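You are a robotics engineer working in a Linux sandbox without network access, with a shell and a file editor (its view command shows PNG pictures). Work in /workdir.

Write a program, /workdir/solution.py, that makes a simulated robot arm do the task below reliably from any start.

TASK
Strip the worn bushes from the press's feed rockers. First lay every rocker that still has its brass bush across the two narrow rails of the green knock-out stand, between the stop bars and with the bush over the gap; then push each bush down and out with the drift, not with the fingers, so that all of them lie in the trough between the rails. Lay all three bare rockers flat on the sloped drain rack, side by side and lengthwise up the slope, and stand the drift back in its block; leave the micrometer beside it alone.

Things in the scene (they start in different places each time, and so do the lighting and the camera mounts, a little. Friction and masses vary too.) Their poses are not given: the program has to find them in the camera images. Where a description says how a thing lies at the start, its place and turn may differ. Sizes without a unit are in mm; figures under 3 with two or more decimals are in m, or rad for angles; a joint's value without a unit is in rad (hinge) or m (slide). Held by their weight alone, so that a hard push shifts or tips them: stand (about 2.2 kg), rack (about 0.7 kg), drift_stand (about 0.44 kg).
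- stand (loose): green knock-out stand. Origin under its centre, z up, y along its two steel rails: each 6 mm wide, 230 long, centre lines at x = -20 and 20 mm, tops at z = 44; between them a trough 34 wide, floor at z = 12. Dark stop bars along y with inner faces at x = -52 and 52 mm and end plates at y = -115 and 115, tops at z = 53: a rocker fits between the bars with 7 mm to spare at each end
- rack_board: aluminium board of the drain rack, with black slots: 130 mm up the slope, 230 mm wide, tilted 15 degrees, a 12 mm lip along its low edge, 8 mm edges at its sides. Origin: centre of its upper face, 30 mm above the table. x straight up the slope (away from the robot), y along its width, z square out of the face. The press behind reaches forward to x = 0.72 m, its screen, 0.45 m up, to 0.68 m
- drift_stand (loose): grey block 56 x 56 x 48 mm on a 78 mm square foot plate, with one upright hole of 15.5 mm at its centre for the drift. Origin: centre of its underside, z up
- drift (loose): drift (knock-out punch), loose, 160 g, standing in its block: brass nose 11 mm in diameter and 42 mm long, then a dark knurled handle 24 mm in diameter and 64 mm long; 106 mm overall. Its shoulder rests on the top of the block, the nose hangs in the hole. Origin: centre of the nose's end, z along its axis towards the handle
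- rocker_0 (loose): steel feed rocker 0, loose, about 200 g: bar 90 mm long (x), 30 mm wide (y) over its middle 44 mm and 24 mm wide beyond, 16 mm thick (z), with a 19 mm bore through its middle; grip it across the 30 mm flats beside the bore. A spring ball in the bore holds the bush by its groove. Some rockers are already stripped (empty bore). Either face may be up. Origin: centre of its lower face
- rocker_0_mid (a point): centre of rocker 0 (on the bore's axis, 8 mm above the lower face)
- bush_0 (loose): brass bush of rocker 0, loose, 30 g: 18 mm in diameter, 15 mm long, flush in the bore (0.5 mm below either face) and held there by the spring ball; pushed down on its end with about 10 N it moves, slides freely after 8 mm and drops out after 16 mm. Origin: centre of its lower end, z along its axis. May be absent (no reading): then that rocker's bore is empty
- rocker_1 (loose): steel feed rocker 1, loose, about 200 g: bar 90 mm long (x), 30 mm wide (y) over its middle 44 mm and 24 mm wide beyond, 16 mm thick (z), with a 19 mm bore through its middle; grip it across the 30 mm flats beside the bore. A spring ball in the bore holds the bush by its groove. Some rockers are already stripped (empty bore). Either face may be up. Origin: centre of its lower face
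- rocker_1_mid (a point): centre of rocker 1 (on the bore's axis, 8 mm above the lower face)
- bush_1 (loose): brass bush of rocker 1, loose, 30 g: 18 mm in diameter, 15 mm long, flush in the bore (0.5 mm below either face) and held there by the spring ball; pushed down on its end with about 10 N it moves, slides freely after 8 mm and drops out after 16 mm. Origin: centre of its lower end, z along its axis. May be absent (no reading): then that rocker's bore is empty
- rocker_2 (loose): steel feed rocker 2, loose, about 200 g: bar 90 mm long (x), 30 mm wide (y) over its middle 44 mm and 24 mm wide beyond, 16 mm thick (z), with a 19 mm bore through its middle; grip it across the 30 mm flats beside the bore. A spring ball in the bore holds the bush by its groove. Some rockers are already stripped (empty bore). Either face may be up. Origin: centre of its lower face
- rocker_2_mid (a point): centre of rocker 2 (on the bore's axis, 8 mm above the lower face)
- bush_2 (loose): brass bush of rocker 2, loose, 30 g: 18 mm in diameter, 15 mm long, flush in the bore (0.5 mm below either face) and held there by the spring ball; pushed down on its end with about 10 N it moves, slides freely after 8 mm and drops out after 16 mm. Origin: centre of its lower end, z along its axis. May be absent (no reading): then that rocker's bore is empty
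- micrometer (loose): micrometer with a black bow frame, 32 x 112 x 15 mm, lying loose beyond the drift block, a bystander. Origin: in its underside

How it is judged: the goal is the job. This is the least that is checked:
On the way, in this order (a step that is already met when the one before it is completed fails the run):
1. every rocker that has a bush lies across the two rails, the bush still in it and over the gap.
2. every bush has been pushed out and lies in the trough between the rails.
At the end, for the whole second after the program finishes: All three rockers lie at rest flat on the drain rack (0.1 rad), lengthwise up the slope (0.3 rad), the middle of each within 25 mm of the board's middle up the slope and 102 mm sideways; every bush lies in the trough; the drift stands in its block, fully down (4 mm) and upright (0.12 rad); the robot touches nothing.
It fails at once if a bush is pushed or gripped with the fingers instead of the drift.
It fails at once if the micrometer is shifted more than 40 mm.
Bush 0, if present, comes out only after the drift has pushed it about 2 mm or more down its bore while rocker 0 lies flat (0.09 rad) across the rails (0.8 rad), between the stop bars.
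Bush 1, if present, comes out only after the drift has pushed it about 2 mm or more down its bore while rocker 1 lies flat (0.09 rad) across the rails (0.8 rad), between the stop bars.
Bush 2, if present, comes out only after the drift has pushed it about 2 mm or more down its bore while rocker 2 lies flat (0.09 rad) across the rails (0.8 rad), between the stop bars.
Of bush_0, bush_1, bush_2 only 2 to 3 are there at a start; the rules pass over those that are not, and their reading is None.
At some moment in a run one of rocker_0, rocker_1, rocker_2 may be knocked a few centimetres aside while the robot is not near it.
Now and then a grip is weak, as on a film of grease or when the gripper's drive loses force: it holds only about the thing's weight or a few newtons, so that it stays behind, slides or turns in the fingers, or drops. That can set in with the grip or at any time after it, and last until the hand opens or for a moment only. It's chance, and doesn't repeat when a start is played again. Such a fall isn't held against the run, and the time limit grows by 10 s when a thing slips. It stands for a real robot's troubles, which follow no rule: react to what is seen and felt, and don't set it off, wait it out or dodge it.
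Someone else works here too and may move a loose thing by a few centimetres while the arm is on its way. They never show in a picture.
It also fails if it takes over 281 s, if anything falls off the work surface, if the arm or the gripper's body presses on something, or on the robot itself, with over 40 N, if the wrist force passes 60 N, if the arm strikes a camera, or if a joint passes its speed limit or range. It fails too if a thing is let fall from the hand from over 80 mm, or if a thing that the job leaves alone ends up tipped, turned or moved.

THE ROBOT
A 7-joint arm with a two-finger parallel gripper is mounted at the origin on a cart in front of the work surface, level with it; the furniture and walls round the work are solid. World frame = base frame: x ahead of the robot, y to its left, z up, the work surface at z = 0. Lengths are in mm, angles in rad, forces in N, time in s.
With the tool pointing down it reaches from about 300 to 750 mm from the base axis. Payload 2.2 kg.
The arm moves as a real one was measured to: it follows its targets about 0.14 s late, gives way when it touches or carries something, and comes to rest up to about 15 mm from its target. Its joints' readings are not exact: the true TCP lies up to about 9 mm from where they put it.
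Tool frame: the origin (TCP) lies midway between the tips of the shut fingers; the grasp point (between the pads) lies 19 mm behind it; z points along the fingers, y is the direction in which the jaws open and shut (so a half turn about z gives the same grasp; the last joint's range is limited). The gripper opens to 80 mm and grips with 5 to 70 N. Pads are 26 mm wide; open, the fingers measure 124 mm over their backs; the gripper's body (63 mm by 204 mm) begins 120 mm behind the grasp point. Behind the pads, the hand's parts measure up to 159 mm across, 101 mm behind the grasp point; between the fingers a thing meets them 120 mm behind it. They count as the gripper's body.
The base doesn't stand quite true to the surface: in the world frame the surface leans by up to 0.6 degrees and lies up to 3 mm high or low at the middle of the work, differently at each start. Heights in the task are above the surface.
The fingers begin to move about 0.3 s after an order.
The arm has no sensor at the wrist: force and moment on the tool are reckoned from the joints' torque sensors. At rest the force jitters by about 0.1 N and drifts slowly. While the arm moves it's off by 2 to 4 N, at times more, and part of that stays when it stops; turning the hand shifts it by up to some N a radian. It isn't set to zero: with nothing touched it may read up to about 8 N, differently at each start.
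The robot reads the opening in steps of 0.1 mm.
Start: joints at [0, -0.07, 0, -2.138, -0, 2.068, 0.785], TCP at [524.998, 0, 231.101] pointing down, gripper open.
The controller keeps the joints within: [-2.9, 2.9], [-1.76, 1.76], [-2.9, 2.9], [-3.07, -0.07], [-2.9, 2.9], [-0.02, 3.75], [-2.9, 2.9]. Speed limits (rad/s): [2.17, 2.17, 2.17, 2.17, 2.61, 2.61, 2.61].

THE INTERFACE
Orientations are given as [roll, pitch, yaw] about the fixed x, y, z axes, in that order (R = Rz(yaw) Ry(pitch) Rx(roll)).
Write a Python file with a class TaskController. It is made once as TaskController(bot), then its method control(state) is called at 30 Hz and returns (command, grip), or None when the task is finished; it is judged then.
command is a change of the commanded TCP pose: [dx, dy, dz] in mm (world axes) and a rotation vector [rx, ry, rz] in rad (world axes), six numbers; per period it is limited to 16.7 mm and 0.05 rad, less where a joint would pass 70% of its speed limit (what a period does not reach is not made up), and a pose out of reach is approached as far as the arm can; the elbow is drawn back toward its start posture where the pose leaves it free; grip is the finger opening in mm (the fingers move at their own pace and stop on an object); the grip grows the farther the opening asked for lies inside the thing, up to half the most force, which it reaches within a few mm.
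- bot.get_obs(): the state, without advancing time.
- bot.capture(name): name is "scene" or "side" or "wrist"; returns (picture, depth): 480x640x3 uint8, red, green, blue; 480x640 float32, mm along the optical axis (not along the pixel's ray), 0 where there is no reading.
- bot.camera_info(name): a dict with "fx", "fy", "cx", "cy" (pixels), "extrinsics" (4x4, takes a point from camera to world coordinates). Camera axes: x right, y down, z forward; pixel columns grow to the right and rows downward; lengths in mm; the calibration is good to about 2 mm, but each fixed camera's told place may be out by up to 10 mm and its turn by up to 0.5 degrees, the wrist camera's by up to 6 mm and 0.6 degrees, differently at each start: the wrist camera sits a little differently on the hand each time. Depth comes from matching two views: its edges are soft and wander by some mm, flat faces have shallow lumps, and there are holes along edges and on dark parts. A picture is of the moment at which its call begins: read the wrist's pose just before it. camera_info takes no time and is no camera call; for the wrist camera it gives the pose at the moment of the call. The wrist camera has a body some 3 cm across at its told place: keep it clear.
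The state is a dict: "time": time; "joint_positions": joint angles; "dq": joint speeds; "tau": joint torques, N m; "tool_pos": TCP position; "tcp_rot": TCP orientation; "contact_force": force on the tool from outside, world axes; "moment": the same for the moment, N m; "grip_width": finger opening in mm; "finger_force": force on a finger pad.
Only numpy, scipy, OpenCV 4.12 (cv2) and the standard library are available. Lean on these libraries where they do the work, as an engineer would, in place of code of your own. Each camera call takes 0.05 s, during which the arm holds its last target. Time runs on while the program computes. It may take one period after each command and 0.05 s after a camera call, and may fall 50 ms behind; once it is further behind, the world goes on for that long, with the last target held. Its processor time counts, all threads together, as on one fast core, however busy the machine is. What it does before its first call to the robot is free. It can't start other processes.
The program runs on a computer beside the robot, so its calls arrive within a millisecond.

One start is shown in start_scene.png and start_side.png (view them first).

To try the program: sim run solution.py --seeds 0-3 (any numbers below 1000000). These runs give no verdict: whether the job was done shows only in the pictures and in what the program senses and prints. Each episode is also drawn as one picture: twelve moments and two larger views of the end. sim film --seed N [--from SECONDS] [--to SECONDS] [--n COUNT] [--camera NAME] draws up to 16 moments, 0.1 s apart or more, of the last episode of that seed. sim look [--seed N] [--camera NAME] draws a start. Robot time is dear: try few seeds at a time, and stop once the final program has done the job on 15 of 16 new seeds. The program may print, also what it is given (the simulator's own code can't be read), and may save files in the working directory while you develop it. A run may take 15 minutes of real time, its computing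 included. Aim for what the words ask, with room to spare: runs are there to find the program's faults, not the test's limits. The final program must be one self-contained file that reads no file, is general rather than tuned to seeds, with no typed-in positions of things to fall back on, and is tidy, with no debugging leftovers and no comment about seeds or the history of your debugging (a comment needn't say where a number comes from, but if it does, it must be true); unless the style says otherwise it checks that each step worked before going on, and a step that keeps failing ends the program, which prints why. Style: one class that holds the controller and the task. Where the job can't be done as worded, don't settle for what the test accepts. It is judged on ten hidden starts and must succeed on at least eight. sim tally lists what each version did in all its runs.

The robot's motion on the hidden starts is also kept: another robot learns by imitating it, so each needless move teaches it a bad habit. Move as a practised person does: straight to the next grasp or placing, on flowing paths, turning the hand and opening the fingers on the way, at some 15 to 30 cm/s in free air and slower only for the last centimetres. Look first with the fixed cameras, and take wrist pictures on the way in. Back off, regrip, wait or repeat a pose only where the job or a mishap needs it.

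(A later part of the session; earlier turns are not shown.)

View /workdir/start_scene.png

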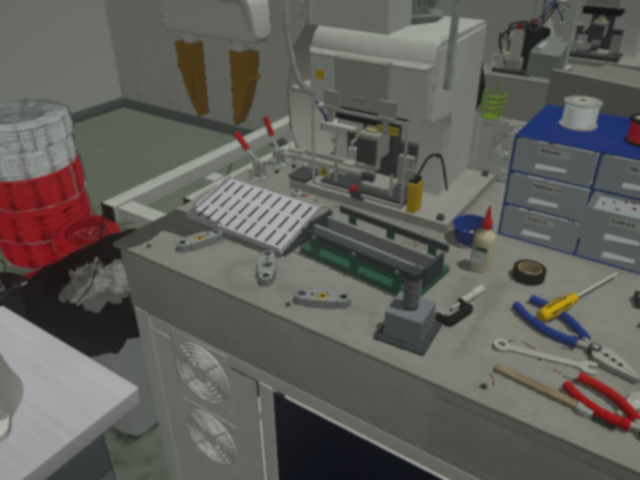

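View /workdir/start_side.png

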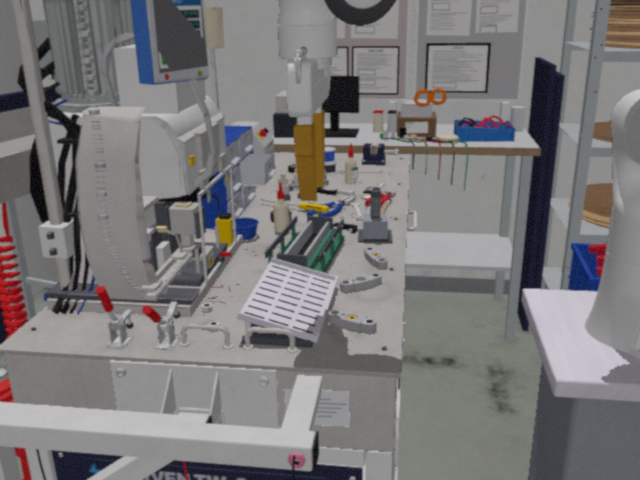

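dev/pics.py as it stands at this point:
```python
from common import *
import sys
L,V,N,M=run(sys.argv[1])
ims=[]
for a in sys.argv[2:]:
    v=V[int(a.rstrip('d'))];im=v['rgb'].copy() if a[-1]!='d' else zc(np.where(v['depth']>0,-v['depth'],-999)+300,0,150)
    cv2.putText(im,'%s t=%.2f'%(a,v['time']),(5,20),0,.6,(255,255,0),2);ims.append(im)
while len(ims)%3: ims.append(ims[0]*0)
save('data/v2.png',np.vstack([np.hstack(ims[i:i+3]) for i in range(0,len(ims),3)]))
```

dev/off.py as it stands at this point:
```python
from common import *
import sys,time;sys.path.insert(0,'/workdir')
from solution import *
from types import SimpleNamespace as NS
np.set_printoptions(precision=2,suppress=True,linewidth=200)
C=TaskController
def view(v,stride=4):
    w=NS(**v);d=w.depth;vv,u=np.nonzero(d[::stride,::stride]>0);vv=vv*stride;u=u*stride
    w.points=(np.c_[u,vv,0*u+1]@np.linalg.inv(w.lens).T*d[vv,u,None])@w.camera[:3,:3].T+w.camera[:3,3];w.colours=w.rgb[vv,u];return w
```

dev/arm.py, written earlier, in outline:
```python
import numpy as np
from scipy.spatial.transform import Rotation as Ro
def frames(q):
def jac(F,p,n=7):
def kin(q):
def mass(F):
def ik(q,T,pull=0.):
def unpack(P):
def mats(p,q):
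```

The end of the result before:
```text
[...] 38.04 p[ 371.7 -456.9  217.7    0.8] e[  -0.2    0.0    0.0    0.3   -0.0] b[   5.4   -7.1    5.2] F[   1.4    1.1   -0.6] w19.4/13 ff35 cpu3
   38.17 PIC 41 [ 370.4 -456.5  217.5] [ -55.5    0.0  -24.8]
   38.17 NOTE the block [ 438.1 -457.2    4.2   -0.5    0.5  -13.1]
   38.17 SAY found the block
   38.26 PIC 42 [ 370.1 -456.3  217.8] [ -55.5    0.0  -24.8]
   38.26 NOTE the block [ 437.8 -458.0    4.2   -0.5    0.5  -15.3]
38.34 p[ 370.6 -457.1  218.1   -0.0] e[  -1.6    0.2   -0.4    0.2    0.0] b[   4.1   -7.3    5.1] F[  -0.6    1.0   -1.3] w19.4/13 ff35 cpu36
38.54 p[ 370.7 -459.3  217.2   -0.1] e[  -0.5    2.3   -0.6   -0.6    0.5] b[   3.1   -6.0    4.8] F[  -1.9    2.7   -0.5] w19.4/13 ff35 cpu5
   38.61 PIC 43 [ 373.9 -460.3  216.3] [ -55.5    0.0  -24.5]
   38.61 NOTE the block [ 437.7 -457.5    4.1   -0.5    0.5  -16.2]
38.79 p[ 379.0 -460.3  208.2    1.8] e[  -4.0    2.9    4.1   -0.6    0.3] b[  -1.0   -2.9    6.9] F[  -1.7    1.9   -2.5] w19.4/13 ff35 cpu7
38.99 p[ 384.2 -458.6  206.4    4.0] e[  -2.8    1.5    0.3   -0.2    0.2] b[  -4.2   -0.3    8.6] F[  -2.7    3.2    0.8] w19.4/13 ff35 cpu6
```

```bash
cd /workdir/dev; python3 pics.py 6 33 35 35d 29 30 31; cp ../data/v2.png ../data/v3.png; python3 pics.py 7 26 27 28 34 34d 32
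```

View /workdir/data/v3.png

View /workdir/data/v2.png

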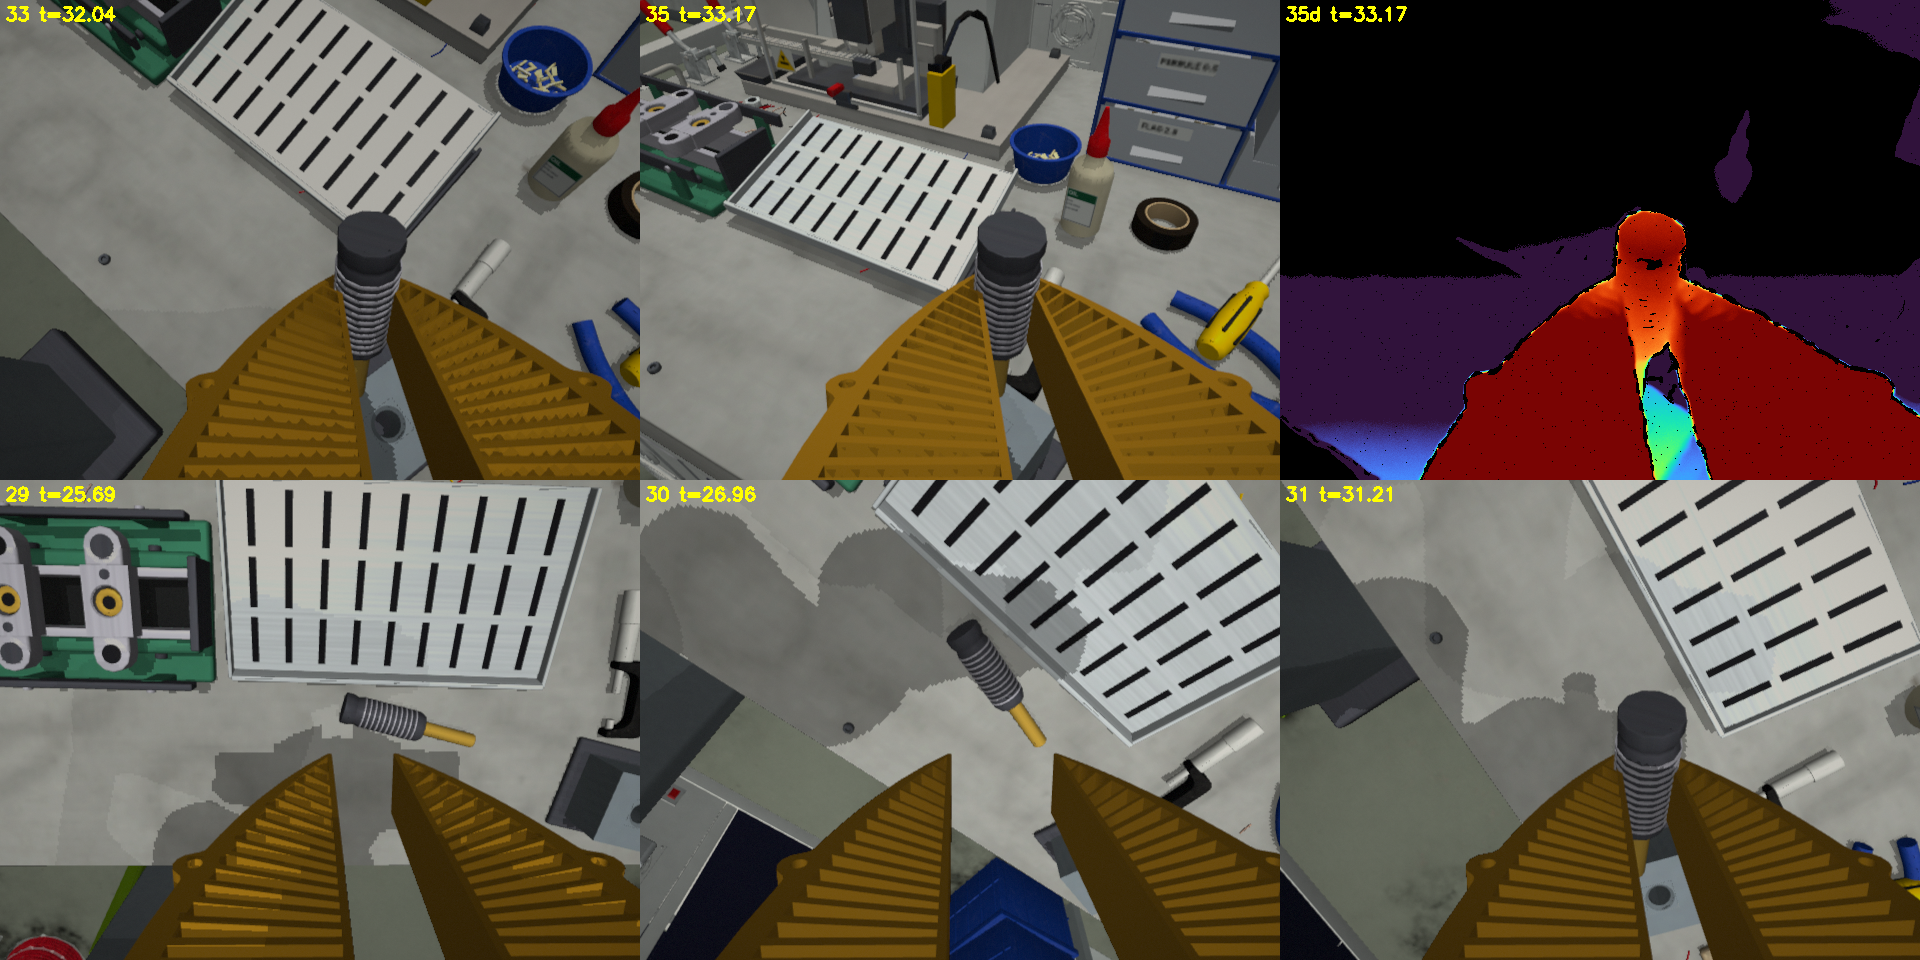

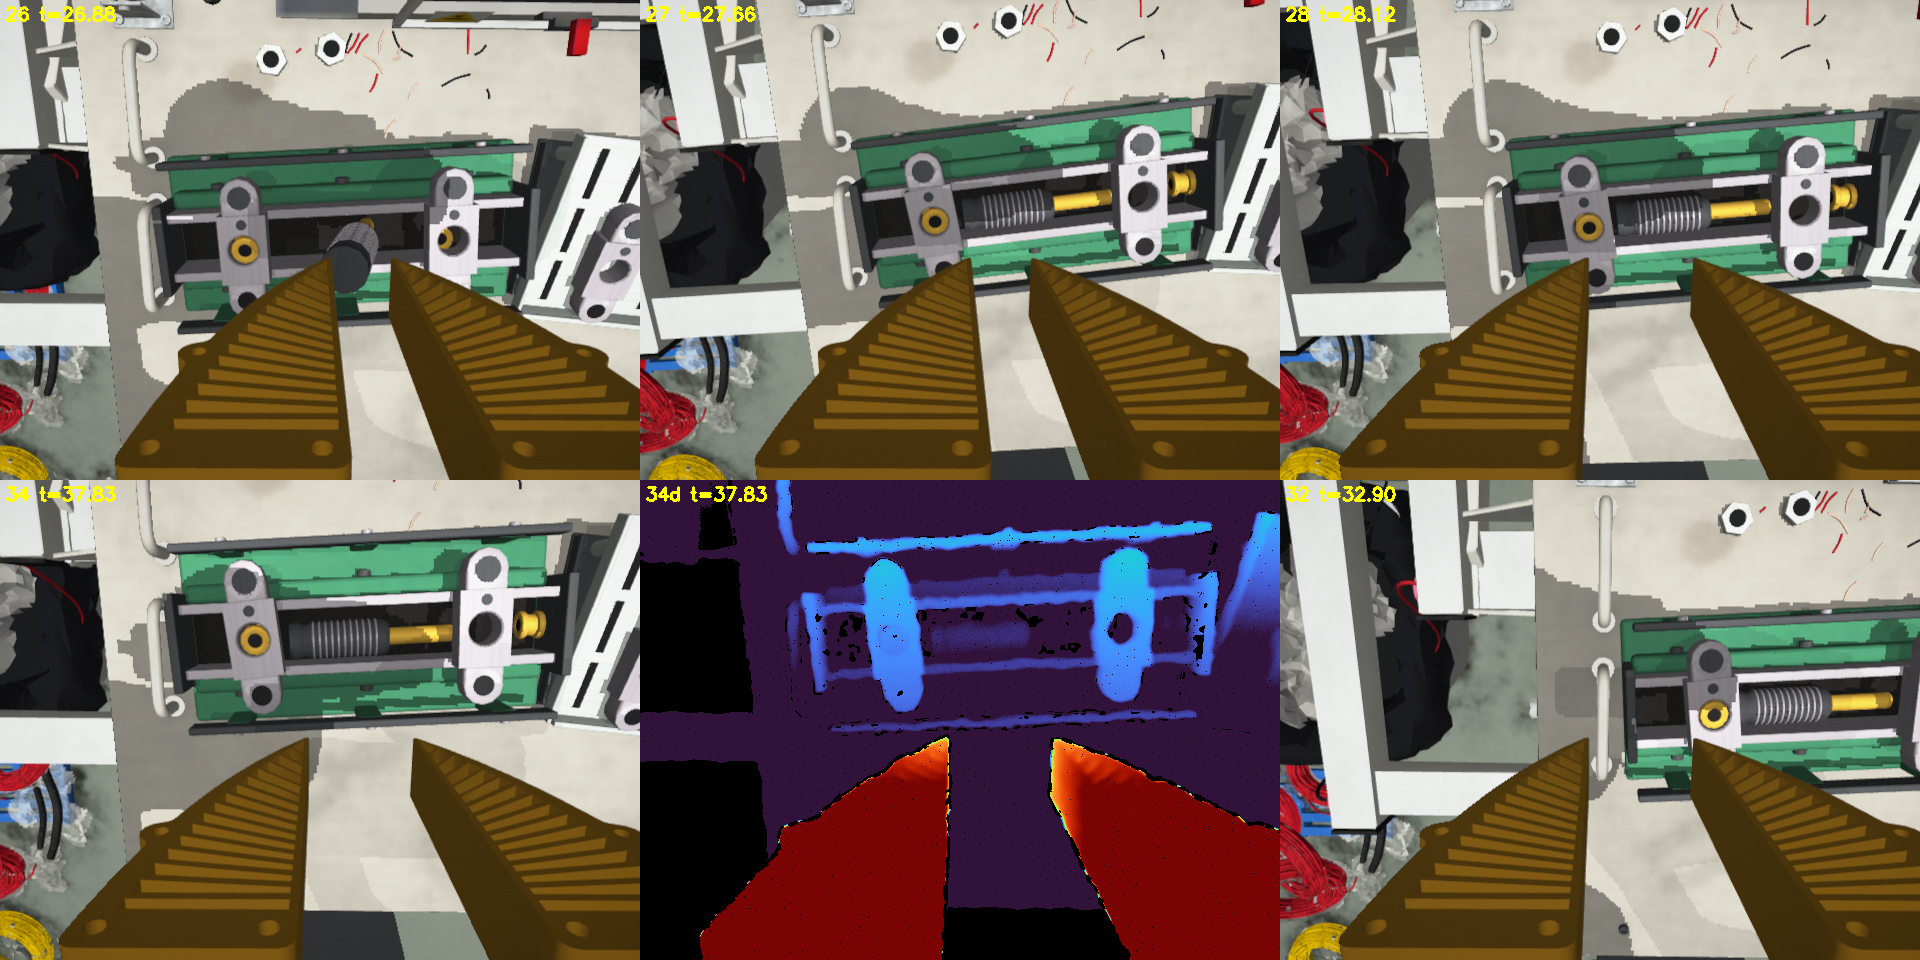

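```bash
cd /workdir/dev; cat > t10.py <<'EOF'
from off import *
from arm import *
for k in(4,5,6,7):
    L,V,N,M=run(k)
    print([v['camera'][:3,3].round() for v in V[:3]])
L,V,N,M=run(6)
l=[l for l in L if 34<l['time']<34.1][0]
print(l['joint_positions']);print((frames(np.array(l['joint_positions']))[:,:3,3]*1e3).round())
v=V[35];print(v['camera'].round(2),np.linalg.inv(v['hand'])@v['camera'],v['lens'])
# where does block project for offsets
T=v['things']['the block'];c=C(None)
for dx,dy,dz in((-80,55,0),(-100,60,0),(-60,80,0),(-100,60,-30),(-120,50,-20),(-40,110,-20),(-80,70,-25)):
    yaw=c.coords(v['hand'])[5];off=c.frame(yaw=yaw)[:3,:3]@[dx,dy,dz]
    cam=v['camera'].copy();cam[:3,3]+=off
    P=np.array([[x,y,48] for x in(-30,30) for y in(-30,30)])@T[:3,:3].T+T[:3,3]
    u=v['lens']@c.local(cam,P).T;print(dx,dy,dz,(u[:2]/u[2]).T.round().tolist(),u[2].round())
EOF
python3 t10.py
```

```text
[array([597.,  17., 414.]), array([-176., -681.,  533.]), array([ 330., 1023.,  538.])]
[array([595.,  17., 420.]), array([-161., -669.,  566.]), array([ 346., 1029.,  548.])]
[array([597.,  19., 411.]), array([-153., -665.,  566.]), array([ 341., 1021.,  555.])]
[array([592.,  19., 418.]), array([-166., -670.,  529.]), array([ 363., 1013.,  544.])]
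[-1.28  0.49  0.11 -1.91  1.13  1.94 -1.55]
[[   0.    0.  333.]
 [   0.    0.  333.]
 [  42. -141.  612.]
 [  72. -208.  574.]
 [ 204. -501.  348.]
 [ 204. -501.  348.]
 [ 205. -572.  296.]]
[[   0.44   -0.63    0.64  334.79]
 [  -0.9    -0.31    0.32 -490.18]
 [  -0.     -0.71   -0.7   295.14]
 [   0.      0.      0.      1.  ]] [[  0.    -0.97  -0.24  71.86]
 [ -1.    -0.    -0.    18.84]
 [ -0.     0.24  -0.97 181.83]
 [  0.     0.     0.     1.  ]] [[465.62   0.   316.32]
 [  0.   465.62 239.9 ]
 [  0.     0.     1.  ]]
-80 55 0 [[445.0, 353.0], [364.0, 300.0], [491.0, 294.0], [414.0, 251.0]] [276. 305. 308. 337.]
-100 60 0 [[447.0, 325.0], [369.0, 277.0], [491.0, 271.0], [417.0, 232.0]] [290. 319. 323. 351.]
-60 80 0 [[496.0, 384.0], [406.0, 326.0], [539.0, 319.0], [455.0, 272.0]] [262. 290. 294. 323.]
-100 60 -30 [[457.0, 294.0], [373.0, 246.0], [503.0, 240.0], [423.0, 201.0]] [269. 298. 302. 330.]
-120 50 -20 [[431.0, 279.0], [355.0, 236.0], [476.0, 230.0], [404.0, 195.0]] [291. 319. 323. 352.]
-40 110 -20 [[578.0, 401.0], [469.0, 335.0], [616.0, 327.0], [515.0, 275.0]] [233. 262. 266. 294.]
-80 70 -25 [[481.0, 328.0], [391.0, 275.0], [526.0, 268.0], [442.0, 226.0]] [259. 287. 291. 320.]
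```

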